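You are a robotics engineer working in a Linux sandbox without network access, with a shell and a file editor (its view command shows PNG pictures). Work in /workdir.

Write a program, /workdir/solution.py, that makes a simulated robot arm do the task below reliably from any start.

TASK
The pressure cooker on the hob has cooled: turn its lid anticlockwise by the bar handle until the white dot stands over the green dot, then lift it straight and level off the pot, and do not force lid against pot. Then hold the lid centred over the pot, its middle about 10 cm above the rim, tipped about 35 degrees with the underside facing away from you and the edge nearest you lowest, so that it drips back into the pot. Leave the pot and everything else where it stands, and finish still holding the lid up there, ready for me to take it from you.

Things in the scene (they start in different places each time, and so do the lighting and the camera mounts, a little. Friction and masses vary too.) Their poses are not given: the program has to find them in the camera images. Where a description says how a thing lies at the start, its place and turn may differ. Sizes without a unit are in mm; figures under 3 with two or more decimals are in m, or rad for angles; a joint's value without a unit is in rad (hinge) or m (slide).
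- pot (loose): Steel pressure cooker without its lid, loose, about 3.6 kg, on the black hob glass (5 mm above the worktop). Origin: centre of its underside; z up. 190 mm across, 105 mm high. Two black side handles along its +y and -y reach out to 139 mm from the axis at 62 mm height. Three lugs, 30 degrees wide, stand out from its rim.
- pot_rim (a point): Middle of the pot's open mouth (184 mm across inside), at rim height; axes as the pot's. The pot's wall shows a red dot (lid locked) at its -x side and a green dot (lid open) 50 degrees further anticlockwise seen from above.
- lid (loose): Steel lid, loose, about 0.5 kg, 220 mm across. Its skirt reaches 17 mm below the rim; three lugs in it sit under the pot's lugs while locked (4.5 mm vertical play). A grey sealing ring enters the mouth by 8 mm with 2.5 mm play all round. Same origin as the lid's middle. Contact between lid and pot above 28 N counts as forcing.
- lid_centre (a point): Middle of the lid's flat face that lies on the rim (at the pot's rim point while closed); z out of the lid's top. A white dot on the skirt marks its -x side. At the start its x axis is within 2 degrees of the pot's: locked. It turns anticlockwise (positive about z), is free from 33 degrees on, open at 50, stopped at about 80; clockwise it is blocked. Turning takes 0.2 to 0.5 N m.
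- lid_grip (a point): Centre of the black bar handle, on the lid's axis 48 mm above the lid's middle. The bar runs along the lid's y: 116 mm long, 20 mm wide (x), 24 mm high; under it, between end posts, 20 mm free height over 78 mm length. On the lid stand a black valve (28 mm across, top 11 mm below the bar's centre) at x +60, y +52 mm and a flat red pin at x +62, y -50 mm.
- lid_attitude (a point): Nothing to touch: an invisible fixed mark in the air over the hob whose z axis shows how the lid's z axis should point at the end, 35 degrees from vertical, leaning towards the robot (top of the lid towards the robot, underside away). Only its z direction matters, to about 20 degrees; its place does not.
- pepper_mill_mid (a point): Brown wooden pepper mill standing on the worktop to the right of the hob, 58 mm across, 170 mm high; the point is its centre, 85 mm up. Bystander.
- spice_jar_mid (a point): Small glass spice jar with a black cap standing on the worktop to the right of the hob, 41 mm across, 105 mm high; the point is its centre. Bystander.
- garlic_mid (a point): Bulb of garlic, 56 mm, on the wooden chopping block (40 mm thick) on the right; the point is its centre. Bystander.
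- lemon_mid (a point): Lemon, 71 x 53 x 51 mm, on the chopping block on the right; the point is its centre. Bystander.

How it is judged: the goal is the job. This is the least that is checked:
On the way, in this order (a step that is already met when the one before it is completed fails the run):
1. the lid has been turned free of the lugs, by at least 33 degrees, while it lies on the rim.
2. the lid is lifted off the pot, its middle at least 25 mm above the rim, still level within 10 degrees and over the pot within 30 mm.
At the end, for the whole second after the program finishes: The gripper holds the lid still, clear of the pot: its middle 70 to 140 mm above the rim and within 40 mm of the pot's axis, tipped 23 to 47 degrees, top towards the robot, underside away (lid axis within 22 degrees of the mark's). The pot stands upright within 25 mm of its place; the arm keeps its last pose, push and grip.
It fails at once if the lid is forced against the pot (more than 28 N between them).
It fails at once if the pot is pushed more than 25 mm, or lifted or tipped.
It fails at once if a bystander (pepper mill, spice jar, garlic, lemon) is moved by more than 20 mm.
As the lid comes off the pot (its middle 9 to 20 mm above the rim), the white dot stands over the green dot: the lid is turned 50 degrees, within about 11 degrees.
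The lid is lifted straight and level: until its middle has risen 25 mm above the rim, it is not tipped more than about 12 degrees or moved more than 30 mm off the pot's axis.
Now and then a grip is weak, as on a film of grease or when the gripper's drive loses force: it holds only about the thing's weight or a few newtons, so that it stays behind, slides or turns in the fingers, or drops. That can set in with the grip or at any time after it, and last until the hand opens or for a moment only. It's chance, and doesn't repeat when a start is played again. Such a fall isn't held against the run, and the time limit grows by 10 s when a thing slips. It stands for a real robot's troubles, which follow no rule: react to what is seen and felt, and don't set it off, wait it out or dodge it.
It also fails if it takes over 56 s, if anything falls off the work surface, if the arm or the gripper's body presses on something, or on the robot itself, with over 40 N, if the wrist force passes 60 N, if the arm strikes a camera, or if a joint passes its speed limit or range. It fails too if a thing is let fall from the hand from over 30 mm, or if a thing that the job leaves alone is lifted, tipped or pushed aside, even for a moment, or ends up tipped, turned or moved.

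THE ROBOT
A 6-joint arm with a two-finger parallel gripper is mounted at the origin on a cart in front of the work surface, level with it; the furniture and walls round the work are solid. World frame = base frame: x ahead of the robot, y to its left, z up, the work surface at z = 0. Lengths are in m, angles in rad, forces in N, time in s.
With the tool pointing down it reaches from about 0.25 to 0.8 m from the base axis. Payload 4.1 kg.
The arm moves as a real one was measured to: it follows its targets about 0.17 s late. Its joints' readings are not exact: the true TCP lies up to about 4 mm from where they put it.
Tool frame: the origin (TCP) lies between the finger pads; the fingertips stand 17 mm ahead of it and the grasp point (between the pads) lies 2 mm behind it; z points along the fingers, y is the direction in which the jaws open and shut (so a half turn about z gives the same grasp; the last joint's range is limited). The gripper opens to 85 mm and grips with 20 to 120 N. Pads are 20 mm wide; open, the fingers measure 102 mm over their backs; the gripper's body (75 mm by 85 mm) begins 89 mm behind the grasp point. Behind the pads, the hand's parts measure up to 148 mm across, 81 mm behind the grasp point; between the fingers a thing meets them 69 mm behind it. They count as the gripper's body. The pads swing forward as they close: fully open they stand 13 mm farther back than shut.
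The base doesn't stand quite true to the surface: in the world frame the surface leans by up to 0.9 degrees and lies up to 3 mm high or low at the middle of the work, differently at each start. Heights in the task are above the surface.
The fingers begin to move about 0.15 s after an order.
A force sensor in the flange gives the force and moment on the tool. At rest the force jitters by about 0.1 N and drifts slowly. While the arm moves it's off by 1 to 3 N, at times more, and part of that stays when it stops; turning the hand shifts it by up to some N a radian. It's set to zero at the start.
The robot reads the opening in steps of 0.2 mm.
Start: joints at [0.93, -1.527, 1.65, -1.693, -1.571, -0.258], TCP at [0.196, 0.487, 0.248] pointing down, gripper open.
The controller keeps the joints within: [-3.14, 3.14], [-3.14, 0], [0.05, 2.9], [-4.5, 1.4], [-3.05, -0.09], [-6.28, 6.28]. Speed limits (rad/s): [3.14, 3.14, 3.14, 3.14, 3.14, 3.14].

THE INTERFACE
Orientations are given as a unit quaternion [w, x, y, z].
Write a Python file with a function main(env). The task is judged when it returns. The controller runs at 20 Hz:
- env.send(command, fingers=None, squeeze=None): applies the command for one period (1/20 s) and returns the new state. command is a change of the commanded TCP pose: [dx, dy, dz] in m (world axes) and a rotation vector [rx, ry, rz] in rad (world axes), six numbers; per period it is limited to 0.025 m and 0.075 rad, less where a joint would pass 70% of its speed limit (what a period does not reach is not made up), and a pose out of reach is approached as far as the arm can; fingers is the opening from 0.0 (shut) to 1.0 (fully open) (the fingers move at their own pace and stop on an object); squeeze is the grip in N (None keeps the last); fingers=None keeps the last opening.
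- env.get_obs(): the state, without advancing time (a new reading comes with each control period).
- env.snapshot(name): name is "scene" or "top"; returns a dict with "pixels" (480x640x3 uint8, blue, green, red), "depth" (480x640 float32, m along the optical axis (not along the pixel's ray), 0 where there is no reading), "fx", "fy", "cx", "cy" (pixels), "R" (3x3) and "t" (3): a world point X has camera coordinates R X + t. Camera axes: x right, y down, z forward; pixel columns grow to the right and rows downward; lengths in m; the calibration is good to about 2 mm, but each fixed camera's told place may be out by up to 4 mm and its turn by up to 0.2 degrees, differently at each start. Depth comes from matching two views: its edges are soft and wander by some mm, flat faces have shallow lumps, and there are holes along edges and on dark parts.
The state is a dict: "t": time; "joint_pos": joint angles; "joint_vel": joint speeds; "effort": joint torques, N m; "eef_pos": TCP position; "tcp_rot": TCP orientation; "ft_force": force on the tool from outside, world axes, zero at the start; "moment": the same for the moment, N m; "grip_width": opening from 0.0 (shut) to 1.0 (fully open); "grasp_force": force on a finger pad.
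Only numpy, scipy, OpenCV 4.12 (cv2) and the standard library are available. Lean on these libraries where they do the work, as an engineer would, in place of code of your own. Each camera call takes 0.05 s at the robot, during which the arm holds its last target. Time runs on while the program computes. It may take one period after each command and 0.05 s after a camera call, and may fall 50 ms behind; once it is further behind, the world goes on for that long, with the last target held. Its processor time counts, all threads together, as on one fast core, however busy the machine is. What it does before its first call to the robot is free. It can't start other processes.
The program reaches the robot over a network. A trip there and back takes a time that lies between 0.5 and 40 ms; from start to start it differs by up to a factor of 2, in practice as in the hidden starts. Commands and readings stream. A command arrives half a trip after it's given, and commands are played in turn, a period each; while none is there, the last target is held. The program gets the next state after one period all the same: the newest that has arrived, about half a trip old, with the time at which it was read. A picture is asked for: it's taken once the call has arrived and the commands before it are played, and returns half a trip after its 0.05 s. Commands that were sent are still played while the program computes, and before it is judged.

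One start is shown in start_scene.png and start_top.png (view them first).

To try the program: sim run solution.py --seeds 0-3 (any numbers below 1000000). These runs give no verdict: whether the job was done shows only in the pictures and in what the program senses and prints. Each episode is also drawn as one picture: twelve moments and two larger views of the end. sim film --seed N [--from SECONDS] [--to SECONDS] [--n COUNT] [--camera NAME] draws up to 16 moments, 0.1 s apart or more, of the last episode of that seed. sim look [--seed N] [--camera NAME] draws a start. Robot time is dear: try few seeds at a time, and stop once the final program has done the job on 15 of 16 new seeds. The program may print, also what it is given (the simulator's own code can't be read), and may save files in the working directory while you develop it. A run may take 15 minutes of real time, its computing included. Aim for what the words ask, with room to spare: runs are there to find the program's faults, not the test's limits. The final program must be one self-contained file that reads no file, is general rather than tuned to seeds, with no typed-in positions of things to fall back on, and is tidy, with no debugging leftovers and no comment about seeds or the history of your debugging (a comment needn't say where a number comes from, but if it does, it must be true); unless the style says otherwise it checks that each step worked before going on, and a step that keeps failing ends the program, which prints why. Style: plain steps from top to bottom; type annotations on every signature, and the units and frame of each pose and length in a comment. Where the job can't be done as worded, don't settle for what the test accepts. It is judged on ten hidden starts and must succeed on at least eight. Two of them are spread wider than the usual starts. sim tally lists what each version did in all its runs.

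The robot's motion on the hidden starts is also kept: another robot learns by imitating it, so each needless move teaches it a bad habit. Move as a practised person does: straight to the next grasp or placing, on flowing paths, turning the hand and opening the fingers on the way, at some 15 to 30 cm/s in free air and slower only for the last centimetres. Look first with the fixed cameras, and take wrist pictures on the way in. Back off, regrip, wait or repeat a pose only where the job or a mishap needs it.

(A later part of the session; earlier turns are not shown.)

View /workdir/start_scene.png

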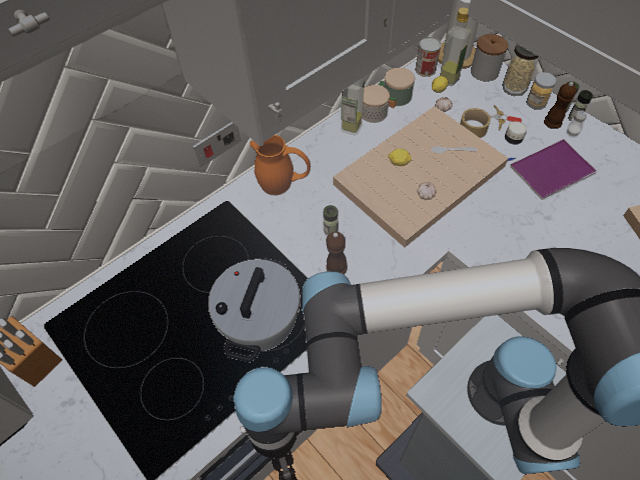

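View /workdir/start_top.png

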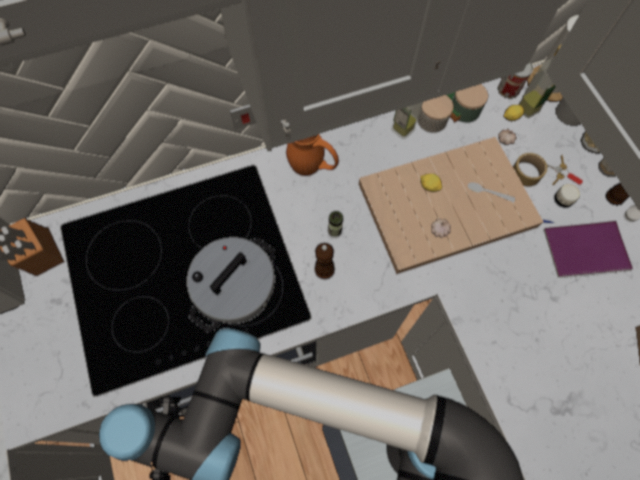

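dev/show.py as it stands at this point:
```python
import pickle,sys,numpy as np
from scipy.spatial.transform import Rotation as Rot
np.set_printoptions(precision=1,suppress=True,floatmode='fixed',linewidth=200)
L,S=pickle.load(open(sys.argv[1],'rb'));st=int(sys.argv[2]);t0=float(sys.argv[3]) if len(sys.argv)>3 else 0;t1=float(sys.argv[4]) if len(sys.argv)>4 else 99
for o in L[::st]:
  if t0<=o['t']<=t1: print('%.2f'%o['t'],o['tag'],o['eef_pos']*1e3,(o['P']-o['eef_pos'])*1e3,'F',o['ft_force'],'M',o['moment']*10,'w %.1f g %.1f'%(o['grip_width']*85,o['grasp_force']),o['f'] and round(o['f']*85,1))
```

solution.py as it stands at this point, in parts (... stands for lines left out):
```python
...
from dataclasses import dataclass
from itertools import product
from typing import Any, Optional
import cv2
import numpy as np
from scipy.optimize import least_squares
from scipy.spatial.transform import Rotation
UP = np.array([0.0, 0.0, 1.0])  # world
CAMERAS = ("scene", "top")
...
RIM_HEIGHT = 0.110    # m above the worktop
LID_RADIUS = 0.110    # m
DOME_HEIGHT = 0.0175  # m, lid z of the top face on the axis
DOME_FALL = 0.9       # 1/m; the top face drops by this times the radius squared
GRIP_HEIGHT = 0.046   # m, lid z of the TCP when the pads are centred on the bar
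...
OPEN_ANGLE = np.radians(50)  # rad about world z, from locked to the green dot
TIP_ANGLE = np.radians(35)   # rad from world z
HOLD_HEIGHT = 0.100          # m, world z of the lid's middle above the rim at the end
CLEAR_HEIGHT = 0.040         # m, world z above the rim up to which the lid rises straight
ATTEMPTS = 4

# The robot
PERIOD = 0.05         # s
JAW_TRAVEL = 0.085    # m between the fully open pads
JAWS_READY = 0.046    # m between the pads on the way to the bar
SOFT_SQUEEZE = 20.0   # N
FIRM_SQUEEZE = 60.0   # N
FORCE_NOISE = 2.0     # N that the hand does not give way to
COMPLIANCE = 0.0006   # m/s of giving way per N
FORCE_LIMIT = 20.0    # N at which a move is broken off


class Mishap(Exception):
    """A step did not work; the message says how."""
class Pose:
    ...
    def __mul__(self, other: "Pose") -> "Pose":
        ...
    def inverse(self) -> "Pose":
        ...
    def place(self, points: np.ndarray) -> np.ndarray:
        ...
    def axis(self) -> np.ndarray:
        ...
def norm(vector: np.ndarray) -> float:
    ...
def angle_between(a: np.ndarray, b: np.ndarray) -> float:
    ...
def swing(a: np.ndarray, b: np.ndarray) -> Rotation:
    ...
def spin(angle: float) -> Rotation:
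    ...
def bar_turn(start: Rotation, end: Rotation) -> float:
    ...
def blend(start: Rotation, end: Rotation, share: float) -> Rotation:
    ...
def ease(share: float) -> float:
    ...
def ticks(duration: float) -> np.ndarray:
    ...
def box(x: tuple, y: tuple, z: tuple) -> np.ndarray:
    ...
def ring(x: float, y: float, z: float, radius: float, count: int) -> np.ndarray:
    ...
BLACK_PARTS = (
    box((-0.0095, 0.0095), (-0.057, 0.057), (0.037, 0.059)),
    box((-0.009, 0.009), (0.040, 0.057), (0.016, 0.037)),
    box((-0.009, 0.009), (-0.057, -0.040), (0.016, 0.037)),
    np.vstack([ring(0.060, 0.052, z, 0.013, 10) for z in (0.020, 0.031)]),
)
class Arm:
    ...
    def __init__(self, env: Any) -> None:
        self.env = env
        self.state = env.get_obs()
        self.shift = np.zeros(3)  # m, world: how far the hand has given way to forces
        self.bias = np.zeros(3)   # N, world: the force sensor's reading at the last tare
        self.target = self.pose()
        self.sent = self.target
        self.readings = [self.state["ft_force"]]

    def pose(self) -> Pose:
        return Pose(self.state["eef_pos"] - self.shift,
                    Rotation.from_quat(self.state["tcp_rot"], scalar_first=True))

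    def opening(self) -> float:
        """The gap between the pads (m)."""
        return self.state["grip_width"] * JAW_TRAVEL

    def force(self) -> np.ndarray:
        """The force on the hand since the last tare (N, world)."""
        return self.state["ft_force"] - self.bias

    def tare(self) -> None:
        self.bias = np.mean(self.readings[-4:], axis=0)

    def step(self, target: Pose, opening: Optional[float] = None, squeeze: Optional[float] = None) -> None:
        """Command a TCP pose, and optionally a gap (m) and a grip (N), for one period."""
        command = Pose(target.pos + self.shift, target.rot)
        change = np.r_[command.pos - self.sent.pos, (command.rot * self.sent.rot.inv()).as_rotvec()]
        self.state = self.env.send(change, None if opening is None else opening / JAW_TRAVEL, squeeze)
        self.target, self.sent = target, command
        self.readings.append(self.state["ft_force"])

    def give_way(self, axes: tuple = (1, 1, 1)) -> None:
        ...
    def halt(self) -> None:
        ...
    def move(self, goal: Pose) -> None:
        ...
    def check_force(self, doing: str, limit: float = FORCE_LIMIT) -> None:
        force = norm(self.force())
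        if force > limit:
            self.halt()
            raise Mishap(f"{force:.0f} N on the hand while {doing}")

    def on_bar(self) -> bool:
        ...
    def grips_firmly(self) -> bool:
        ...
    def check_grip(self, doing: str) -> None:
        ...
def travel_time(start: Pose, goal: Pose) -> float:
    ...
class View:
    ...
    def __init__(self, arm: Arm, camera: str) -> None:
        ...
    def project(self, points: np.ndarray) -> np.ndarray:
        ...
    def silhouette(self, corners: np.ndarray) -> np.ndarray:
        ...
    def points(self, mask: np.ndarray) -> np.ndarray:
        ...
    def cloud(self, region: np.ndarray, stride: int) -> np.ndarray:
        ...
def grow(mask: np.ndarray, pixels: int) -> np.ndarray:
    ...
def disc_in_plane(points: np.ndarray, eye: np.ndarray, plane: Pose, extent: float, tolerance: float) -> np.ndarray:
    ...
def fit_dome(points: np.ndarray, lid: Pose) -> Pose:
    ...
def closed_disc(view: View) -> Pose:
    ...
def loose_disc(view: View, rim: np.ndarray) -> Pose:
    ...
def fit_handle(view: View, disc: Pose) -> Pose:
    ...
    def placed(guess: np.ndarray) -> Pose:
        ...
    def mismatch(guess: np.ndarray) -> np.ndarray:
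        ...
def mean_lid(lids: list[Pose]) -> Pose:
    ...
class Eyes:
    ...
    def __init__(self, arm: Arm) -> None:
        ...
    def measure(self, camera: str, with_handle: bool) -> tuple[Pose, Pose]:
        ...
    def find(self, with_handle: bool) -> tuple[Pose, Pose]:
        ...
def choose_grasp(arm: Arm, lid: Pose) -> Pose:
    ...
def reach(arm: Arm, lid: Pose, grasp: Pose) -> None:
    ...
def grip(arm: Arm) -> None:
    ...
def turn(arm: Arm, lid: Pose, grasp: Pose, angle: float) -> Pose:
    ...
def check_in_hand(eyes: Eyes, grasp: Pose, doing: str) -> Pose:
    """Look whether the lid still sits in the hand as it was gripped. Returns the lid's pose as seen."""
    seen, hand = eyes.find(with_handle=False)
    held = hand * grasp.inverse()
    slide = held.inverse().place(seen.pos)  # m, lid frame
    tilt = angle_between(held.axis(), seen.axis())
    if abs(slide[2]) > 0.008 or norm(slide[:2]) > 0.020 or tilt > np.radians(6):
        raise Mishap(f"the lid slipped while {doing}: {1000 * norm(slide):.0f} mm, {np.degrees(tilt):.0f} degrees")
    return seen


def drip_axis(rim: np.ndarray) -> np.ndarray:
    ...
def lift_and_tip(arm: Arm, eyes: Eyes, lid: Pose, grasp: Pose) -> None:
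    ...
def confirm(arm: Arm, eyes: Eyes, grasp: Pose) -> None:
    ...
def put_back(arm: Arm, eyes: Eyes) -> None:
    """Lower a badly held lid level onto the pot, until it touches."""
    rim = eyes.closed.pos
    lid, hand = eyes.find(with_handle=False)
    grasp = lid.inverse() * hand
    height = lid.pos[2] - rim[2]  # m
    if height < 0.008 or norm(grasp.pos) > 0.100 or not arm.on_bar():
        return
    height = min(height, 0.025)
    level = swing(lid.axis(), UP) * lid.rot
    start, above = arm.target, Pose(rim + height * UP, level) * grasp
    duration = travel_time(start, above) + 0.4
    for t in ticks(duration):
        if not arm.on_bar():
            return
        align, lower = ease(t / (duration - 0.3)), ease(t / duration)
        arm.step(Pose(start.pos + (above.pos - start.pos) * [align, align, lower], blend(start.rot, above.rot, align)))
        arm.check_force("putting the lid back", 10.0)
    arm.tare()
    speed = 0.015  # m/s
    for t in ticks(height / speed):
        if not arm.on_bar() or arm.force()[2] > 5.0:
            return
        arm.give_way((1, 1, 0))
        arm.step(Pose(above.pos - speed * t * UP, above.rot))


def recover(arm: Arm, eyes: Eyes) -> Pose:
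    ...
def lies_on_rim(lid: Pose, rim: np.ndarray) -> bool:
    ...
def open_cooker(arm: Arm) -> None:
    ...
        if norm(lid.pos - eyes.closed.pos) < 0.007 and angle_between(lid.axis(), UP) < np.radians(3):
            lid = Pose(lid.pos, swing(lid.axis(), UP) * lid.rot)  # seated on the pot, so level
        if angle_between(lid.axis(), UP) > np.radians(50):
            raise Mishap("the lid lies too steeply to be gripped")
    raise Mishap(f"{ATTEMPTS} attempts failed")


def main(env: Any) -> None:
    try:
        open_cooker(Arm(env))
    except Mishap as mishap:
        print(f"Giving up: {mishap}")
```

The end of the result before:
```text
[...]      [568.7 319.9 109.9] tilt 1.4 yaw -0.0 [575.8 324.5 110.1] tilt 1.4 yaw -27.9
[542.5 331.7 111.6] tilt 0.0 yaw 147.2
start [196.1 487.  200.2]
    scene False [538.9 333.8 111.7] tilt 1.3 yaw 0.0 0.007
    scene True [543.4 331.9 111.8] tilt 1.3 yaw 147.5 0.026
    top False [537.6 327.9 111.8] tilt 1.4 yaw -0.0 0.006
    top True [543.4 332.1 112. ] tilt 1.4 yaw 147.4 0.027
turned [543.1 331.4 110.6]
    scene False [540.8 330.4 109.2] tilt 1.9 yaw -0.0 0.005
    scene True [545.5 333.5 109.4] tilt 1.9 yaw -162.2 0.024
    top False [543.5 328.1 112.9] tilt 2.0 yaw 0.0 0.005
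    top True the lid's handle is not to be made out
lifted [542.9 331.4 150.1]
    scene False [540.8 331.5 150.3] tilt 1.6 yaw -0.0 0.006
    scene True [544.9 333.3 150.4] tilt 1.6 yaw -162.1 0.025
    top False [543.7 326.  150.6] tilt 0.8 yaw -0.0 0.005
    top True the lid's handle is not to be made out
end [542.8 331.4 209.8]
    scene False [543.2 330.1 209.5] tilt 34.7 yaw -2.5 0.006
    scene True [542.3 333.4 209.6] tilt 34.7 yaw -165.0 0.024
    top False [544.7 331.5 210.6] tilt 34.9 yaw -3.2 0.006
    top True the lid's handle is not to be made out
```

```bash
cd /workdir; cat > dev/mk.py <<'E'
import sys
# usage: mk.py name 'python settings'
src=open('solution.py').read().replace('def main(env','def real_main(env')
src+='''
import pickle,os,inspect
OFF=None;DROP=None;PRY=None;FAKE=None
'''+(sys.argv[2] if len(sys.argv)>2 else '')+'''
class Log:
    def __init__(s,env): s.env=env;s.L=[];s.S={};s.P=env.get_obs()['eef_pos'].copy();s.t0=None;s.n=0
    def get_obs(s): return s.env.get_obs()
    def snapshot(s,n):
        r=s.env.snapshot(n);s.S['%.2f'%s.env.get_obs()['t']+n]=dict(r,obs=s.env.get_obs());return r
    def send(s,c,f=None,q=None):
        tag=sys._getframe(2).f_code.co_name
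        if DROP and tag==DROP[0] and s.t0 is None: s.t0=len(s.L)
        if s.t0 is not None:
            k=(len(s.L)-s.t0)*.05-DROP[1]
            if 0<=k<DROP[2]: f=DROP[3]/85;q=20
            elif DROP[2]<=k<DROP[2]+.06 and f is None: f=0;q=60
        o=s.env.send(c,f,q);s.P=s.P+c[:3];s.L.append(dict(o,tag=tag,P=s.P,f=f));return o
import sys
_c=check_in_hand
def check_in_hand(eyes,grasp,doing):
    f=eyes.find
    def g(*a,**k):
        seen,hand=f(*a,**k);held=hand*grasp.inverse()
        print('  ',doing,(held.inverse().place(seen.pos)*1e3).round(1),round(np.degrees(angle_between(held.axis(),seen.axis())),1));return seen,hand
    eyes.find=g
    try: return _c(eyes,grasp,doing)
    finally: del eyes.find
_i=Eyes.__init__
def init(self,arm):
    _i(self,arm)
    print('   lid',(self.closed.pos*1e3).round(),self.closed.rot.as_euler('ZYX',True)[0].round(),(self.offset['scene']*1e3).round(1))
    if OFF is not None:
        d=self.closed.rot.apply(OFF);self.closed.pos=self.closed.pos+d
        for k in self.offset:self.offset[k]=self.offset[k]+d
Eyes.__init__=init
def main(env):
    e=Log(env)
    try: real_main(e)
    finally:
        for i in range(4): env.send(np.zeros(6))
        for c in CAMERAS:e.snapshot(c)
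        n=len([f for f in os.listdir('data') if f.startswith('run')]);fn='data/run_%d_%d.pkl'%(n,e.L[-1]['eef_pos'][0]*1e4)
        pickle.dump((e.L,e.S),open(fn,'wb'))
        tags={}
        for o in e.L: tags[o['tag']]=max(tags.get(o['tag'],0),round(norm(o['ft_force']),1))
        print('  ',fn,tags)
'''
open('dev/%s.py'%sys.argv[1],'w').write(src)
E
python3 dev/mk.py log; sim run dev/log.py --seeds 0-5
```

```text
seed 0: ran (10.24 s, 0.07 s of it while the program computed)
  peaks (forces smoothed over 0.04 s; joint_speed as a share of its limit): {'wrist_N': 7.98, 'joint_speed': 0.35}
  printed:
       lid [604. 259. 110.] -94.0 [ 4.2 -0.3  0. ]
       coming off the pot [-8.2 -0.7 -2.4] 1.4
       being tipped [-2.6  2.7  1.4] 0.7
    Holding the lid 101 mm above the rim and 4 mm off the pot's axis, tipped 35 degrees.
       data/run_3_5767.pkl {'reach': 9.9, 'grip': 12.4, 'turn': 12.6, 'lift_and_tip': 10.2}
seed 1: ran (10.04 s, 0.07 s of it while the program computed)
  peaks (forces smoothed over 0.04 s; joint_speed as a share of its limit): {'wrist_N': 8.18, 'joint_speed': 0.34}
  printed:
       lid [562. 275. 108.] 139.0 [-2.4  1.   0. ]
       coming off the pot [ 4.8 -3.8 -1.6] 1.6
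       being tipped [-0.7 -2.5 -3. ] 1.5
    Holding the lid 97 mm above the rim and 3 mm off the pot's axis, tipped 33 degrees.
       data/run_1_5381.pkl {'reach': 2.8, 'grip': 5.5, 'turn': 6.5, 'lift_and_tip': 8.4}
seed 2: ran (9.99 s, 0.07 s of it while the program computed)
  peaks (forces smoothed over 0.04 s; joint_speed as a share of its limit): {'wrist_N': 6.87, 'joint_speed': 0.35}
  printed:
       lid [543. 332. 112.] 147.0 [ 2.9 -2.8  0. ]
       coming off the pot [ 0.9  0.9 -2. ] 1.8
       being tipped [-0.9  0.7 -1.9] 2.0
    Holding the lid 98 mm above the rim and 2 mm off the pot's axis, tipped 35 degrees.
       data/run_2_5176.pkl {'reach': 2.6, 'grip': 6.5, 'turn': 5.0, 'lift_and_tip': 5.5}
seed 3: ran (9.94 s, 0.07 s of it while the program computed)
  peaks (forces smoothed over 0.04 s; joint_speed as a share of its limit): {'wrist_N': 6.12, 'joint_speed': 0.34}
  printed:
       lid [554. 302. 110.] -96.0 [-0.9 -1.5  0. ]
       coming off the pot [-6.6 -1.3 -2.3] 1.3
       being tipped [0.3 2.8 0.1] 1.7
    Holding the lid 101 mm above the rim and 2 mm off the pot's axis, tipped 34 degrees.
       data/run_0_5282.pkl {'reach': 4.1, 'grip': 3.1, 'turn': 4.8, 'lift_and_tip': 8.2}
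seed 4: ran (10.29 s, 0.08 s of it while the program computed)
  peaks (forces smoothed over 0.04 s; joint_speed as a share of its limit): {'wrist_N': 9.83, 'joint_speed': 0.35}
  printed:
       lid [576. 324. 110.] -28.0 [-0.7  1.5  0. ]
       coming off the pot [-8.   3.7 -2.2] 0.7
       being tipped [1.8 0.3 1.4] 0.4
    Holding the lid 101 mm above the rim and 1 mm off the pot's axis, tipped 34 degrees.
       data/run_5_5519.pkl {'reach': 3.2, 'grip': 7.8, 'turn': 4.4, 'lift_and_tip': 7.0}
seed 5: ran (9.86 s, 0.09 s of it while the program computed)
  peaks (forces smoothed over 0.04 s; joint_speed as a share of its limit): {'wrist_N': 4.22, 'joint_speed': 0.35}
  printed:
       lid [547. 336. 111.] 163.0 [-0.6 -0.4 -0. ]
       coming off the pot [ 2.9 -5.  -2.9] 0.7
       being tipped [-2.  -2.5  0.6] 2.0
    Holding the lid 100 mm above the rim and 3 mm off the pot's axis, tipped 36 degrees.
       data/run_4_5213.pkl {'reach': 2.9, 'grip': 2.9, 'turn': 4.5, 'lift_and_tip': 9.3}
seed 0 drawn, picture: /workdir/pics/film_13_0.png
seed 1 drawn, picture: /workdir/pics/film_13_1.png
seed 2 drawn, picture: /workdir/pics/film_13_2.png
seed 3 drawn, picture: /workdir/pics/film_13_3.png
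seed 4 drawn, picture: /workdir/pics/film_13_4.png
seed 5 drawn, picture: /workdir/pics/film_13_5.png
6 run
```

```bash
cd /workdir; python3 dev/show.py data/run_3_5767.pkl 2 0 9.5 | cut -c1-170; python3 dev/show.py data/run_5_5519.pkl 1 3.3 5.2
```

View /workdir/pics/film_13_0.png

```text
0.23 reach [196.1 487.0 248.2] [ 0.0 -0.0 -0.0] F [-0.1 -0.1 -0.1] M [ 0.0 -0.0 -0.2] w 85.0 g 0.0 46.0
0.33 reach [196.2 487.0 248.2] [ 0.8 -0.5 -0.0] F [-0.3 -0.0 -0.1] M [0.0 0.2 0.0] w 85.0 g 0.0 46.0
0.43 reach [196.8 486.6 248.2] [ 3.4 -1.9 -0.0] F [-0.5 -0.1 -0.3] M [ 0.2  0.2 -0.0] w 71.6 g 0.0 46.0
0.53 reach [198.9 485.5 248.2] [ 7.5 -4.2 -0.0] F [-0.8  1.0 -1.1] M [0.2 0.3 0.2] w 56.6 g 0.0 46.0
0.63 reach [203.5 482.9 248.2] [12.9 -7.3 -0.0] F [-1.0  1.0 -0.6] M [ 0.3  0.8 -0.1] w 46.1 g 0.0 46.0
0.73 reach [211.4 478.5 248.2] [ 19.1 -10.8  -0.0] F [-1.0  0.4 -0.7] M [0.6 0.5 0.0] w 45.9 g 0.0 46.0
0.83 reach [223.2 472.0 248.2] [ 25.6 -14.5  -0.0] F [-1.9  0.1  0.6] M [0.5 0.7 0.0] w 45.9 g 0.0 46.0
0.93 reach [239.0 463.3 248.2] [ 31.9 -18.2  -0.0] F [-0.5 -0.1 -1.7] M [ 0.1  0.8 -0.1] w 45.9 g 0.0 46.0
1.03 reach [258.7 452.5 248.2] [ 37.8 -21.7  -0.0] F [0.5 1.0 0.8] M [ 0.3  0.4 -0.1] w 45.9 g 0.0 46.0
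1.13 reach [282.1 439.6 248.2] [ 42.8 -24.7  -0.1] F [ 1.5  0.9 -0.8] M [ 0.4 -0.0 -0.2] w 45.9 g 0.0 46.0
1.23 reach [308.6 425.0 248.2] [ 46.8 -27.2  -0.0] F [ 1.6 -0.1 -0.8] M [-0.1 -0.3 -0.1] w 45.9 g 0.0 46.0
1.33 reach [337.5 409.0 248.2] [ 49.5 -28.9  -0.1] F [ 0.7 -0.5 -0.7] M [-0.3 -0.4 -0.1] w 45.9 g 0.0 46.0
1.43 reach [368.1 392.0 248.3] [ 51.0 -29.9  -0.1] F [ 3.4 -2.6 -0.6] M [-0.6 -0.7 -0.2] w 45.9 g 0.0 46.0
1.53 reach [399.7 374.5 248.3] [ 51.0 -29.9  -0.2] F [ 2.2 -1.0 -1.0] M [-0.5 -1.0 -0.3] w 45.9 g 0.0 46.0
1.63 reach [431.2 356.8 248.4] [ 49.5 -29.1  -0.2] F [ 4.6 -2.9  1.3] M [-1.1 -1.7 -0.3] w 45.9 g 0.0 46.0
1.73 reach [461.8 339.6 248.4] [ 46.7 -27.5  -0.3] F [ 6.2 -2.3 -0.4] M [-1.1 -2.1 -0.5] w 45.9 g 0.0 46.0
1.83 reach [490.8 323.3 248.4] [ 42.7 -25.1  -0.2] F [ 5.0 -3.4 -0.4] M [-1.3 -2.0 -0.3] w 45.9 g 0.0 46.0
1.93 reach [517.2 308.2 248.4] [ 37.7 -22.1  -0.2] F [ 6.8 -4.3  0.6] M [-1.9 -2.2 -0.7] w 45.9 g 0.0 46.0
2.03 reach [540.5 295.0 248.3] [ 31.8 -18.6  -1.0] F [ 7.0 -4.6  0.2] M [-1.8 -2.2 -0.5] w 45.9 g 0.0 46.0
2.13 reach [560.2 283.8 247.7] [ 25.4 -14.8  -3.4] F [ 5.9 -5.2  0.4] M [-2.1 -2.5 -0.7] w 45.9 g 0.0 46.0
2.23 reach [576.0 274.7 245.7] [ 18.8 -10.9  -7.2] F [ 5.8 -5.3  0.3] M [-2.3 -2.6 -0.7] w 45.9 g 0.0 46.0
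2.33 reach [587.8 268.0 241.3] [ 12.7  -7.3 -11.6] F [ 6.7 -5.1 -0.1] M [-2.6 -2.6 -0.7] w 45.9 g 0.0 46.0
2.43 reach [595.8 263.4 234.2] [  7.3  -4.2 -15.6] F [ 6.4 -6.2  0.1] M [-2.3 -2.7 -0.6] w 45.9 g 0.0 46.0
2.53 reach [600.4 260.8 224.7] [  3.2  -1.9 -18.7] F [ 4.3 -6.7  1.0] M [-2.2 -2.3 -0.8] w 45.9 g 0.0 46.0
2.63 reach [602.6 259.6 213.3] [  1.0  -0.7 -20.2] F [ 6.5 -6.9  0.3] M [-2.5 -2.4 -0.8] w 45.9 g 0.0 46.0
2.73 reach [603.4 259.1 200.9] [  0.2  -0.2 -19.9] F [ 6.7 -6.4 -1.0] M [-2.4 -2.1 -0.9] w 45.9 g 0.0 46.0
2.83 reach [603.6 259.0 188.7] [ -0.0  -0.1 -18.0] F [ 6.5 -6.1 -0.0] M [-2.4 -2.1 -0.5] w 45.9 g 0.0 46.0
2.93 reach [603.7 259.0 177.6] [ -0.0  -0.1 -14.5] F [ 6.8 -5.9  0.1] M [-2.0 -2.3 -0.8] w 45.9 g 0.0 46.0
3.03 reach [603.6 258.9 168.6] [ -0.0  -0.0 -10.2] F [ 7.0 -7.0  0.3] M [-2.2 -2.3 -0.7] w 45.9 g 0.0 46.0
3.13 reach [603.6 258.9 162.2] [ 0.0  0.0 -5.8] F [ 6.0 -7.1 -0.6] M [-2.6 -2.0 -0.7] w 45.9 g 0.0 46.0
3.23 reach [603.6 258.9 158.5] [ 0.0 -0.0 -2.4] F [ 6.4 -7.0 -0.3] M [-2.2 -2.3 -0.7] w 45.9 g 0.0 46.0
3.33 grip [603.6 258.9 156.9] [ 0.0 -0.0 -0.8] F [ 6.0 -6.5 -0.0] M [-2.2 -2.0 -0.6] w 45.9 g 0.0 43.0
3.43 grip [603.6 258.9 156.3] [ 0.0 -0.0 -0.2] F [ 5.7 -6.7  0.1] M [-2.3 -2.0 -0.9] w 44.6 g 0.0 40.0
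3.53 grip [603.6 258.9 156.2] [ 0.0 -0.0 -0.1] F [ 5.6 -6.1  0.3] M [-2.3 -1.7 -0.7] w 41.5 g 0.0 37.0
3.63 grip [603.6 258.9 156.1] [ 0.0 -0.0 -0.0] F [ 5.3 -6.5 -0.1] M [-2.3 -2.0 -0.7] w 38.5 g 0.0 34.0
3.73 grip [603.6 258.9 156.1] [-0.0 -0.0 -0.0] F [ 5.6 -6.3 -0.0] M [-2.2 -1.8 -0.8] w 35.5 g 0.0 31.0
3.83 grip [603.6 258.9 156.1] [ 0.0 -0.0 -0.0] F [ 5.3 -6.6  0.2] M [-2.2 -2.1 -0.9] w 32.6 g 0.0 28.0
3.93 grip [603.6 258.9 156.1] [ 0.0 -0.0 -0.0] F [ 5.4 -6.5 -0.3] M [-2.0 -1.8 -0.6] w 29.6 g 0.0 25.0
4.03 grip [603.6 258.9 156.1] [-0.0 -0.0 -0.0] F [ 5.3 -6.3  0.3] M [-2.1 -1.8 -0.7] w 26.5 g 0.0 22.0
4.13 grip [603.6 258.9 156.1] [-0.0  0.0 -0.0] F [ 5.9 -7.0  0.4] M [-2.3 -1.9 -0.7] w 23.5 g 0.0 19.0
4.23 grip [603.7 258.7 156.2] [-0.1  0.2 -0.1] F [ 5.2 -9.6  1.3] M [-10.4   1.0  -1.2] w 20.5 g 1.4 16.0
4.33 grip [603.7 258.4 156.4] [-0.1  0.4 -0.2] F [  4.4 -11.0   3.4] M [-14.1   3.3  -1.8] w 18.3 g 37.4 0.0
4.43 turn [603.7 258.4 156.5] [-0.2  0.2 -0.2] F [  4.7 -10.3   3.3] M [-12.6   2.1  -1.7] w 17.4 g 58.6 None
4.53 turn [603.7 258.4 156.5] [-0.3  0.2 -0.1] F [ 5.8 -9.6  1.8] M [-10.5  -0.8  -2.5] w 17.4 g 58.6 None
4.63 turn [603.6 258.3 156.5] [-0.2  0.2 -0.1] F [ 5.5 -8.5  1.5] M [-8.5 -0.5 -2.2] w 17.4 g 58.7 None
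4.73 turn [603.5 258.3 156.6] [-0.1  0.1 -0.1] F [ 6.0 -8.3  1.2] M [-7.0 -1.3 -2.2] w 17.4 g 58.7 None
4.83 turn [603.5 258.2 156.6] [-0.1  0.2 -0.1] F [ 6.1 -7.9  0.3] M [-6.9 -2.2 -2.1] w 17.4 g 58.7 None
4.93 turn [603.5 258.2 156.6] [-0.1  0.2 -0.1] F [ 5.6 -6.9  0.8] M [-8.0  0.0 -2.1] w 17.4 g 58.7 None
5.03 turn [603.5 258.2 156.6] [-0.0  0.3 -0.0] F [ 6.1 -7.7  0.7] M [-7.9 -1.4 -2.2] w 17.4 g 58.7 None
5.13 turn [603.5 258.2 156.6] [-0.1  0.3 -0.0] F [ 4.6 -6.4 -0.7] M [-5.8 -2.6 -1.7] w 17.4 g 58.7 None
5.23 turn [603.5 258.1 156.6] [-0.1  0.4 -0.1] F [ 5.9 -7.7  0.3] M [-10.4  -2.9  -2.2] w 17.4 g 58.7 None
5.33 turn [603.6 258.1 156.6] [-0.1  0.3 -0.1] F [ 5.0 -5.2 -0.5] M [-7.2 -3.8 -1.7] w 17.4 g 58.7 None
5.43 turn [603.5 258.2 156.6] [-0.1  0.2 -0.0] F [ 5.0 -5.5 -0.4] M [-7.9 -4.0 -1.5] w 17.4 g 58.7 None
5.53 turn [603.6 258.0 156.6] [-0.2  0.4 -0.1] F [ 5.3 -5.6 -0.3] M [-9.1 -5.6 -1.7] w 17.4 g 58.7 None
5.63 turn [603.6 258.1 156.6] [-0.2  0.4 -0.0] F [ 3.6 -3.0 -0.3] M [-5.1 -4.6 -1.3] w 17.4 g 58.7 None
5.73 turn [603.5 258.3 156.6] [-0.2  0.3 -0.0] F [ 4.7 -3.2  1.1] M [-3.7 -4.3 -1.2] w 17.4 g 58.7 None
5.83 turn [603.5 258.3 156.6] [-0.2  0.4 -0.0] F [ 3.5 -3.0 -0.7] M [-5.4 -3.5 -1.3] w 17.4 g 58.7 None
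5.93 lift_and_tip [603.5 258.3 156.6] [-0.3  0.5  0.0] F [ 4.8 -3.8 -0.8] M [-7.3 -5.9 -1.6] w 17.4 g 58.7 None
6.03 lift_and_tip [603.4 258.3 156.6] [-0.3  0.6  0.3] F [ 5.0 -4.1 -1.2] M [-8.5 -7.6 -1.7] w 17.4 g 58.7 None
6.13 lift_and_tip [603.4 258.3 156.7] [-0.3  0.6  1.1] F [ 5.1 -4.2 -3.4] M [-9.1 -9.3 -1.4] w 17.4 g 58.7 None
6.23 lift_and_tip [603.2 258.4 157.1] [-0.2  0.6  2.6] F [ 5.2 -4.0 -5.7] M [-9.4 -9.5 -0.4] w 17.2 g 58.8 None
6.33 lift_and_tip [603.1 258.4 158.2] [-0.1  0.7  4.5] F [ 5.3 -4.1 -6.6] M [-11.3  -9.4  -0.5] w 17.2 g 58.8 None
6.43 lift_and_tip [603.1 258.4 160.6] [-0.1  0.7  6.3] F [ 5.1 -4.6 -6.8] M [-12.4 -10.1  -0.5] w 17.2 g 58.8 None
6.53 lift_and_tip [603.1 258.4 164.1] [-0.1  0.7  8.2] F [ 5.1 -5.5 -6.9] M [-13.4 -10.4  -0.4] w 17.2 g 58.8 None
6.63 lift_and_tip [603.1 258.4 168.7] [-0.1  0.7 10.0] F [ 5.2 -4.4 -6.8] M [-12.9 -10.4  -0.3] w 17.2 g 58.8 None
6.73 lift_and_tip [603.0 258.7 174.4] [ 0.0  0.5 11.5] F [ 2.0 -0.7 -6.0] M [2.0 1.2 0.1] w 17.2 g 59.0 None
6.83 lift_and_tip [602.7 259.1 181.1] [ 0.1  0.3 12.8] F [ 2.7 -1.2 -6.2] M [-0.5 -1.0 -0.1] w 17.2 g 59.0 None
6.98 lift_and_tip [602.7 259.4 192.0] [ 0.1  0.1 10.3] F [ 2.4 -0.6 -5.3] M [-0.3 -0.9 -0.1] w 17.2 g 59.0 None
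7.08 lift_and_tip [602.6 259.4 198.0] [ 0.0  0.0 12.8] F [ 2.9 -0.7 -6.1] M [-0.3 -0.7 -0.0] w 17.2 g 59.0 None
7.18 lift_and_tip [602.4 259.4 205.4] [-0.6 -0.1 13.8] F [ 2.6 -0.1 -5.7] M [-0.4 -1.1 -0.1] w 17.2 g 59.0 None
7.28 lift_and_tip [602.0 259.3 213.4] [-1.6 -0.3 13.7] F [ 3.3 -1.1 -6.0] M [-0.2 -0.7 -0.1] w 17.2 g 59.0 None
7.38 lift_and_tip [601.0 259.0 221.4] [-2.7 -0.5 12.8] F [ 3.4 -0.9 -5.4] M [-0.6 -0.2 -0.2] w 17.2 g 59.0 None
7.48 lift_and_tip [599.5 258.7 228.8] [-3.8 -0.7 11.4] F [ 3.3 -0.3 -5.2] M [-0.7  1.4 -0.2] w 17.2 g 59.0 None
7.58 lift_and_tip [597.3 258.3 235.4] [-4.7 -0.9  9.6] F [ 4.1 -0.8 -5.7] M [-1.1  2.8 -0.1] w 17.2 g 59.0 None
7.68 lift_and_tip [594.6 257.7 240.8] [-5.4 -1.1  7.5] F [ 2.0 -0.9 -4.2] M [-1.4  5.1 -0.1] w 17.2 g 59.0 None
7.78 lift_and_tip [591.6 257.2 244.9] [-5.6 -1.2  5.2] F [ 3.2  0.2 -4.6] M [-1.9  7.4 -0.1] w 17.2 g 59.0 None
7.88 lift_and_tip [588.5 256.5 247.5] [-5.4 -1.1  3.2] F [ 2.5 -0.5 -2.8] M [-2.5  9.8 -0.2] w 17.2 g 59.0 None
7.98 lift_and_tip [585.5 255.9 248.8] [-4.8 -1.0  1.5] F [ 1.9 -1.2 -3.0] M [-2.8 12.1 -0.3] w 17.2 g 59.0 None
8.08 lift_and_tip [582.8 255.4 249.1] [-3.8 -0.8  0.5] F [ 2.7 -0.2 -2.7] M [-2.8 14.1 -0.3] w 17.2 g 59.0 None
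8.18 lift_and_tip [580.4 254.9 248.7] [-2.7 -0.6  0.1] F [ 2.2 -0.8 -2.4] M [-3.7 15.7 -0.2] w 17.2 g 59.0 None
8.28 lift_and_tip [578.6 254.5 248.0] [-1.5 -0.4  0.4] F [ 2.3 -0.8 -2.4] M [-3.7 17.2 -0.1] w 17.2 g 59.1 None
8.38 lift_and_tip [577.5 254.3 247.6] [-0.5 -0.2  0.7] F [ 1.5 -0.9 -1.9] M [-3.7 17.9 -0.2] w 17.2 g 59.1 None
8.48 lift_and_tip [576.9 254.1 247.3] [ 0.1 -0.0  0.9] F [ 2.6 -1.2 -1.9] M [-3.8 17.7 -0.3] w 17.2 g 59.1 None
8.58 lift_and_tip [576.7 254.1 247.3] [0.2 0.0 0.9] F [ 2.5 -0.5 -2.4] M [-4.0 18.0 -0.3] w 17.2 g 59.1 None
3.33 grip [575.6 324.0 156.1] [-0.0  0.0 -0.0] F [0.5 0.7 0.9] M [ 0.1 -0.1  0.0] w 40.0 g 0.0 35.5
3.38 grip [575.6 324.0 156.1] [ 0.0 -0.0 -0.0] F [0.5 0.9 0.9] M [ 0.1  0.0 -0.0] w 38.5 g 0.0 34.0
3.43 grip [575.5 324.0 156.1] [ 0.0 -0.0 -0.0] F [0.5 0.4 0.5] M [ 0.2 -0.1  0.2] w 37.0 g 0.0 32.5
3.48 grip [575.6 324.0 156.1] [-0.0 -0.0 -0.0] F [0.5 0.6 0.8] M [ 0.1 -0.1  0.2] w 35.5 g 0.0 31.0
3.53 grip [575.5 324.0 156.0] [0.0 0.0 0.0] F [0.4 0.7 0.9] M [ 0.2 -0.1  0.3] w 34.1 g 0.0 29.5
3.58 grip [575.6 324.0 156.1] [-0.0  0.0 -0.0] F [0.5 0.5 1.1] M [-0.0 -0.3  0.2] w 32.6 g 0.0 28.0
3.63 grip [575.5 324.0 156.1] [ 0.0 -0.0 -0.0] F [0.8 0.2 0.8] M [ 0.1 -0.2  0.2] w 31.1 g 0.0 26.5
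3.68 grip [575.6 324.0 156.1] [-0.1  0.0 -0.1] F [0.9 0.7 0.6] M [-0.0 -0.8 -0.0] w 29.6 g 0.2 25.0
3.73 grip [575.7 324.0 156.2] [-0.1  0.0 -0.1] F [0.5 0.3 1.2] M [-0.2 -1.1 -0.0] w 28.1 g 0.3 23.5
3.78 grip [575.8 323.9 156.2] [-0.2  0.1 -0.1] F [2.2 0.1 1.3] M [-2.2 -5.7 -0.1] w 26.7 g 1.0 22.0
3.83 grip [576.1 323.7 156.3] [-0.6  0.3 -0.3] F [ 5.6 -0.9  0.6] M [ -5.0 -15.7  -0.3] w 25.2 g 2.9 20.5
3.88 grip [576.4 323.5 156.4] [-0.8  0.5 -0.3] F [ 6.6 -1.8  0.4] M [ -7.5 -19.4  -0.3] w 23.7 g 3.7 19.0
3.93 grip [576.6 323.4 156.5] [-0.8  0.5 -0.4] F [ 6.2 -2.1  1.8] M [ -8.1 -17.1  -0.4] w 22.2 g 3.4 19.0
3.98 grip [576.7 323.4 156.6] [-0.7  0.5 -0.5] F [ 5.6 -2.1  2.6] M [ -8.5 -16.2  -0.3] w 20.5 g 3.3 19.0
4.03 grip [576.7 323.3 156.6] [-0.7  0.4 -0.5] F [ 6.5 -3.0  2.9] M [-10.5 -17.4  -0.9] w 19.3 g 13.6 19.0
4.08 grip [576.7 323.3 156.7] [-0.6  0.4 -0.5] F [ 5.9 -2.8  2.8] M [ -9.1 -15.6  -0.9] w 19.3 g 13.9 19.0
4.13 grip [576.7 323.3 156.7] [-0.5  0.3 -0.4] F [ 5.5 -2.6  3.0] M [ -8.5 -13.9  -0.7] w 19.3 g 13.9 19.0
4.18 grip [576.8 323.3 156.7] [-0.4  0.2 -0.4] F [ 4.5 -2.3  3.0] M [ -7.4 -12.2  -1.1] w 19.3 g 13.8 19.0
4.23 grip [576.8 323.3 156.7] [-0.4  0.2 -0.3] F [ 4.3 -1.9  2.6] M [ -6.6 -10.7  -1.1] w 19.3 g 13.8 17.5
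4.28 grip [576.9 323.2 156.7] [-0.3  0.2 -0.3] F [ 4.0 -1.8  2.1] M [-5.7 -9.4 -0.9] w 19.3 g 13.8 16.0
4.33 grip [576.9 323.2 156.7] [-0.3  0.1 -0.2] F [ 3.6 -1.1  1.8] M [-4.7 -8.4 -1.0] w 19.3 g 13.7 0.0
4.38 grip [576.9 323.2 156.8] [-0.3  0.1 -0.3] F [ 2.8 -1.2  2.1] M [-4.1 -6.7 -1.1] w 18.3 g 35.3 0.0
4.43 turn [577.0 323.2 156.9] [-0.3  0.1 -0.4] F [ 2.1 -1.1  3.7] M [-4.3 -4.4 -1.2] w 17.2 g 57.2 None
4.48 turn [577.0 323.2 156.9] [-0.3  0.1 -0.3] F [ 1.5 -1.0  3.5] M [-3.7 -3.5 -1.2] w 17.2 g 58.9 None
4.53 turn [577.0 323.2 156.9] [-0.3  0.1 -0.3] F [ 1.8 -0.6  3.0] M [-3.0 -3.8 -1.6] w 17.2 g 58.8 None
4.58 turn [577.0 323.2 157.0] [-0.3  0.1 -0.3] F [ 1.7 -0.4  2.6] M [-3.0 -4.1 -1.6] w 17.2 g 58.8 None
4.63 turn [577.0 323.1 157.0] [-0.3  0.1 -0.3] F [ 2.2 -0.4  2.5] M [-2.7 -3.8 -1.6] w 17.2 g 58.8 None
4.68 turn [577.0 323.1 156.9] [-0.3  0.1 -0.2] F [ 2.3 -0.7  1.4] M [-2.7 -3.5 -1.4] w 17.2 g 58.7 None
4.73 turn [577.0 323.1 156.9] [-0.2  0.1 -0.2] F [ 2.3 -0.3  2.5] M [-2.4 -3.4 -1.4] w 17.2 g 58.7 None
4.78 turn [577.0 323.1 156.9] [-0.2  0.1 -0.2] F [ 1.7 -1.0  2.7] M [-2.4 -2.6 -1.3] w 17.2 g 58.7 None
4.83 turn [577.0 323.1 157.0] [-0.2  0.1 -0.2] F [1.9 0.1 2.7] M [-1.2 -1.8 -1.2] w 17.2 g 58.7 None
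4.88 turn [577.0 323.1 157.0] [-0.2  0.0 -0.2] F [1.6 0.3 1.8] M [-0.4 -1.5 -1.1] w 17.2 g 58.7 None
4.93 turn [577.0 323.1 157.0] [-0.2  0.0 -0.1] F [1.0 0.5 2.0] M [ 0.0 -1.4 -1.2] w 17.2 g 58.7 None
4.98 turn [577.0 323.1 157.0] [-0.1  0.0 -0.1] F [0.7 0.1 1.6] M [ 0.4  0.3 -1.1] w 17.2 g 58.7 None
5.03 turn [577.0 323.1 157.0] [-0.1  0.0 -0.1] F [1.5 0.2 1.1] M [-0.3 -1.3 -1.4] w 17.2 g 58.7 None
5.08 turn [577.0 323.1 157.0] [-0.1  0.0 -0.2] F [1.8 1.6 1.2] M [ 0.7 -0.1 -1.0] w 17.2 g 58.7 None
5.13 turn [576.9 323.2 157.0] [-0.1 -0.0 -0.2] F [1.4 0.8 1.5] M [ 1.3  0.9 -0.8] w 17.2 g 58.7 None
5.18 turn [576.9 323.2 157.0] [-0.1 -0.0 -0.2] F [ 1.7 -0.0  1.9] M [ 1.7  1.4 -1.0] w 17.2 g 58.7 None
```

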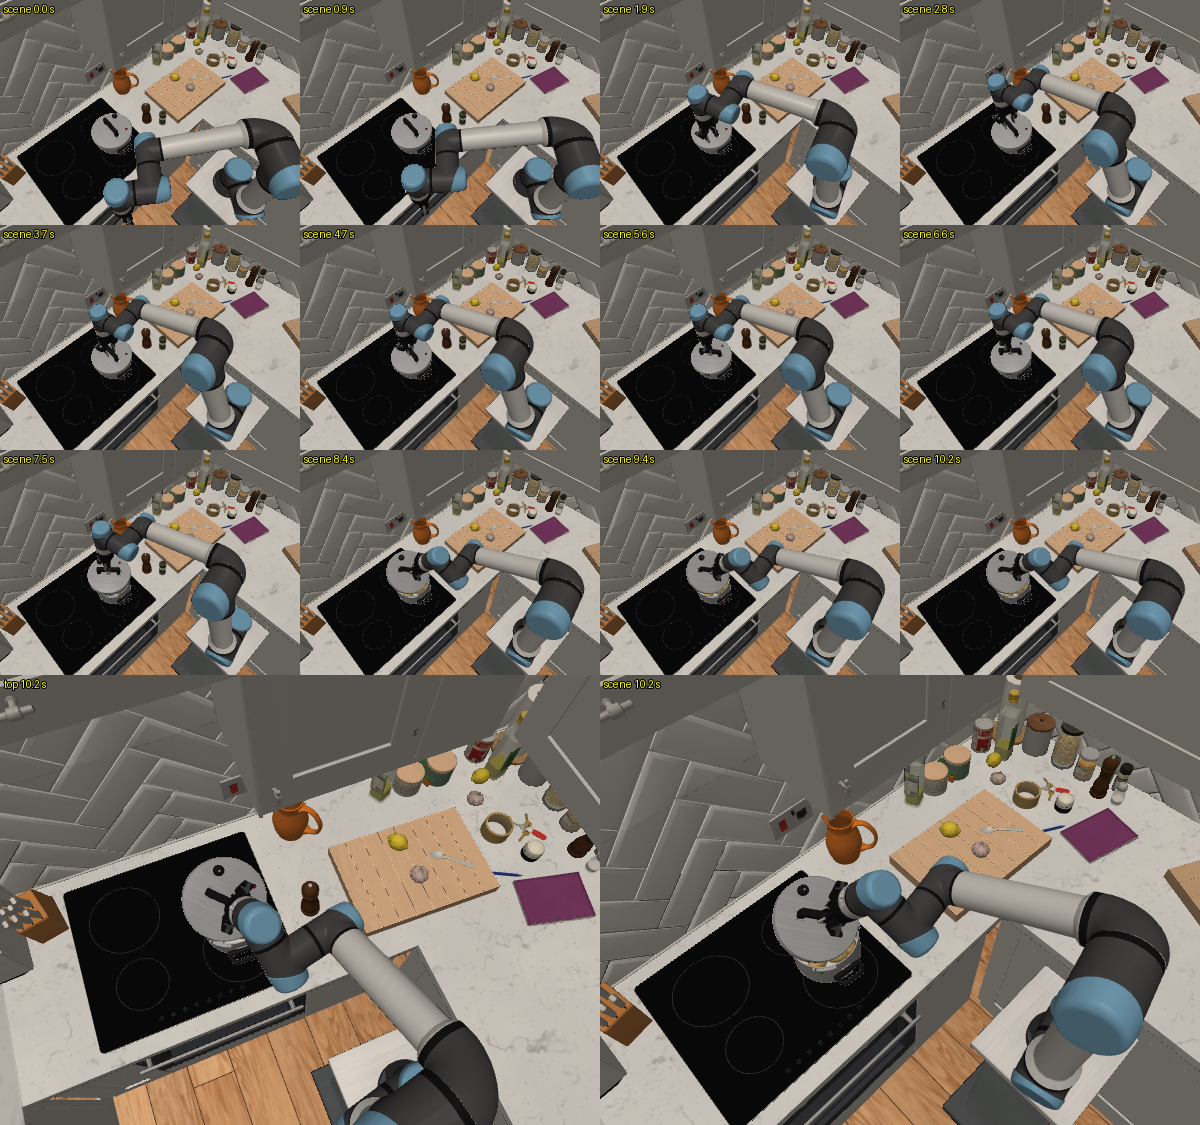

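```bash
cd /workdir; python3 - <<'E'
s=open('solution.py').read()
def rep(a,b):
    global s
    assert s.count(a)==1,a
    s=s.replace(a,b)
rep('''FORCE_NOISE = 2.0 ''','''SENSOR_LEVER = 0.24   # m, tool z from the force sensor to where the lid meets the pot
FORCE_NOISE = 1.5 ''')
rep('''        self.bias = np.zeros(3)   # N, world: the force sensor's reading at the last tare
''','''        self.bias = np.zeros(6)   # N and N m, world: the force sensor's reading at the last tare
''')
rep('''[self.state["ft_force"]]''','[self.wrench()]')
rep('''self.readings.append(self.state["ft_force"])''','self.readings.append(self.wrench())')
rep('''    def force(self) -> np.ndarray:
        """The force on the hand since the last tare (N, world)."""
        return self.state["ft_force"] - self.bias
''','''    def wrench(self) -> np.ndarray:
        """The sensor's force and moment (N and N m, world)."""
        return np.r_[self.state["ft_force"], self.state["moment"]]

    def force(self) -> np.ndarray:
        """The force on the hand since the last tare (N, world).

        Its sideways part is taken from the moment, which drifts far less as the hand turns about its axis.
        """
        force, moment = np.split(self.wrench() - self.bias, 2)
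        along = self.target.axis()
        return (force @ along) * along + np.cross(moment, along) / SENSOR_LEVER
''')
rep('''        force = norm(self.force())
        if force > limit:''','''        """Break off at a force (N) that shows in both the moment and the plain force reading."""
        force = min(norm(self.force()), norm((self.wrench() - self.bias)[:3]))
        if force > limit:''')
rep('''    lid, hand = eyes.find(with_handle=False)
    grasp = lid.inverse() * hand
''','''    try:
        lid, hand = eyes.find(with_handle=True)
    except Mishap:
        lid, hand = eyes.find(with_handle=False)
    grasp = lid.inverse() * hand
''')
open('solution.py','w').write(s)
E
python3 dev/mk.py a 'OFF=np.array([.006,0.0,-.005])'; python3 dev/mk.py b 'OFF=np.array([-.002,.008,.005])'
sim run dev/a.py --seeds 4,0 | grep -v drawn;  sim run dev/b.py --seeds 4,0| grep -v drawn
```

```text
seed 4: ran (10.04 s, 0.08 s of it while the program computed)
  peaks (forces smoothed over 0.04 s; joint_speed as a share of its limit): {'wrist_N': 4.64, 'joint_speed': 0.36}
  printed:
       lid [576. 324. 110.] -28.0 [-0.7  1.5  0. ]
       coming off the pot [-2.6  2.  -2.5] 1.0
       being tipped [-3.6 -2.1  1.8] 1.2
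    Holding the lid 99 mm above the rim and 5 mm off the pot's axis, tipped 35 degrees.
       data/run_6_5546.pkl {'reach': 3.2, 'grip': 3.3, 'turn': 4.3, 'lift_and_tip': 6.9}
seed 0: ran (10.4 s, 0.08 s of it while the program computed)
  peaks (forces smoothed over 0.04 s; joint_speed as a share of its limit): {'wrist_N': 7.03, 'joint_speed': 0.35}
  printed:
       lid [604. 259. 110.] -94.0 [ 4.2 -0.3  0. ]
       coming off the pot [-2.8 -4.9 -3.1] 1.5
       being tipped [-1.1 -4.9  3.2] 1.5
    Holding the lid 99 mm above the rim and 6 mm off the pot's axis, tipped 35 degrees.
       data/run_7_5769.pkl {'reach': 9.7, 'grip': 9.0, 'turn': 9.2, 'lift_and_tip': 8.1}
2 run
seed 4: ran (10.69 s, 0.08 s of it while the program computed)
  peaks (forces smoothed over 0.04 s; joint_speed as a share of its limit): {'wrist_N': 9.85, 'joint_speed': 0.35}
  printed:
       lid [576. 324. 110.] -28.0 [-0.7  1.5  0. ]
       coming off the pot [-2.6  1.8 -2.1] 1.6
       being tipped [ 3.3 -0.3 -0.6] 0.7
    Holding the lid 101 mm above the rim and 3 mm off the pot's axis, tipped 35 degrees.
       data/run_8_5517.pkl {'reach': 3.2, 'grip': 8.4, 'turn': 8.7, 'lift_and_tip': 7.1}
seed 0: ran (10.59 s, 0.07 s of it while the program computed)
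  peaks (forces smoothed over 0.04 s; joint_speed as a share of its limit): {'wrist_N': 11.06, 'joint_speed': 0.35}
  printed:
       lid [604. 259. 110.] -94.0 [ 4.2 -0.3  0. ]
       coming off the pot [-5.1 -0.8 -2.7] 0.9
       being tipped [ 1.8  2.8 -5.9] 2.1
    Holding the lid 96 mm above the rim and 6 mm off the pot's axis, tipped 35 degrees.
       data/run_9_5851.pkl {'reach': 9.9, 'grip': 14.9, 'turn': 10.2, 'lift_and_tip': 8.3}
2 run
```

```bash
cd /workdir; sed -i 's/abs(slide\[2\]) > 0.008/abs(slide[2]) > 0.010/' solution.py
python3 dev/mk.py c "DROP=('lift_and_tip',2.2,0.4,30)"; python3 dev/mk.py d "DROP=('lift_and_tip',0.5,0.3,25)"; python3 dev/mk.py e "DROP=('turn',0.4,0.4,35)"
python3 dev/mk.py f "
_cf=confirm;_n=[0]
def confirm(*a):
    _n[0]+=1
    if _n[0]==1: raise Mishap('fake')
    _cf(*a)
"
sim run dev/c.py --seeds 6,7;  sim run dev/d.py --seeds 8; sim run dev/e.py --seeds 9; sim run dev/f.py --seeds 10
```

```text
seed 6: ran (16.02 s, 0.09 s of it while the program computed)
  peaks (forces smoothed over 0.04 s; joint_speed as a share of its limit): {'wrist_N': 7.65, 'joint_speed': 0.56}
  printed:
       lid [534. 274. 112.] 164.0 [-3.1 -1.7  0. ]
       coming off the pot [ 5.2 -2.  -2.2] 1.7
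    Attempt 1, at 8.2 s: grip failed while lifting the lid: 0 N, 23 mm
       coming off the pot [ 3.6 -2.  -0.7] 1.1
       being tipped [0.7 4.7 1.4] 1.0
    Holding the lid 101 mm above the rim and 5 mm off the pot's axis, tipped 35 degrees.
       data/run_11_5048.pkl {'reach': 5.5, 'grip': 10.8, 'turn': 12.3, 'lift_and_tip': 8.3, 'recover': 6.5}
seed 7: ran (15.41 s, 0.08 s of it while the program computed)
  peaks (forces smoothed over 0.04 s; joint_speed as a share of its limit): {'wrist_N': 7.34, 'joint_speed': 0.56}
  printed:
       lid [492. 414. 111.] -0.0 [-0.4  0.2  0. ]
       coming off the pot [-1.2  2.6 -4.2] 3.0
    Attempt 1, at 7.6 s: grip failed while lifting the lid: 0 N, 23 mm
       coming off the pot [ 6.6 -1.4 -0.7] 2.4
       being tipped [3.1 4.4 1.7] 1.7
    Holding the lid 100 mm above the rim and 6 mm off the pot's axis, tipped 34 degrees.
       data/run_10_4661.pkl {'reach': 5.7, 'grip': 9.4, 'turn': 4.2, 'lift_and_tip': 7.6, 'recover': 4.4}
seed 6 drawn, picture: /workdir/pics/film_19_6.png
seed 7 drawn, picture: /workdir/pics/film_19_7.png
2 run
seed 8: ran (13.3 s, 0.07 s of it while the program computed)
  peaks (forces smoothed over 0.04 s; joint_speed as a share of its limit): {'wrist_N': 5.2, 'joint_speed': 0.33}
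  printed:
       lid [510. 277. 110.] -8.0 [-1.2  0.6  0. ]
    Attempt 1, at 6.2 s: grip failed while lifting the lid: 0 N, 23 mm
       coming off the pot [-4.4  4.6 -1.8] 1.9
       being tipped [ 1.5 -1.8  2.5] 1.6
    Holding the lid 102 mm above the rim and 1 mm off the pot's axis, tipped 33 degrees.
       data/run_12_4841.pkl {'reach': 7.2, 'grip': 7.3, 'turn': 6.6, 'lift_and_tip': 9.4, 'recover': 7.3}
seed 8 drawn, picture: /workdir/pics/film_20_8.png
1 run
seed 9: ran (13.85 s, 0.07 s of it while the program computed)
  peaks (forces smoothed over 0.04 s; joint_speed as a share of its limit): {'wrist_N': 9.94, 'joint_speed': 0.36}
  printed:
       lid [597. 282. 108.] -67.0 [ 3.3 -1.9  0. ]
    Attempt 1, at 5.2 s: grip failed while turning the lid: 0 N, 23 mm
       coming off the pot [-9.1  1.2  0.1] 4.9
       being tipped [-2.1  0.5  1. ] 2.0
    Holding the lid 99 mm above the rim and 3 mm off the pot's axis, tipped 36 degrees.
       data/run_13_5706.pkl {'reach': 3.6, 'grip': 8.7, 'turn': 6.8, 'recover': 2.7, 'lift_and_tip': 6.1}
seed 9 drawn, picture: /workdir/pics/film_21_9.png
1 run
seed 10: ran (18.39 s, 0.07 s of it while the program computed)
  peaks (forces smoothed over 0.04 s; joint_speed as a share of its limit): {'wrist_N': 7.48, 'joint_speed': 0.45}
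  printed:
       lid [545. 254. 111.] 3.0 [-0.5 -0.8  0. ]
       coming off the pot [-0.4  6.3 -2. ] 1.6
    Attempt 1, at 8.4 s: fake
       coming off the pot [ 2.2  5.9 -0.9] 1.1
       being tipped [2.5 1.5 1.8] 2.7
    Holding the lid 101 mm above the rim and 3 mm off the pot's axis, tipped 35 degrees.
       data/run_14_5169.pkl {'reach': 3.6, 'grip': 4.9, 'turn': 8.0, 'lift_and_tip': 7.6, 'put_back': 7.8, 'recover': 7.2}
seed 10 drawn, picture: /workdir/pics/film_22_10.png
1 run
```

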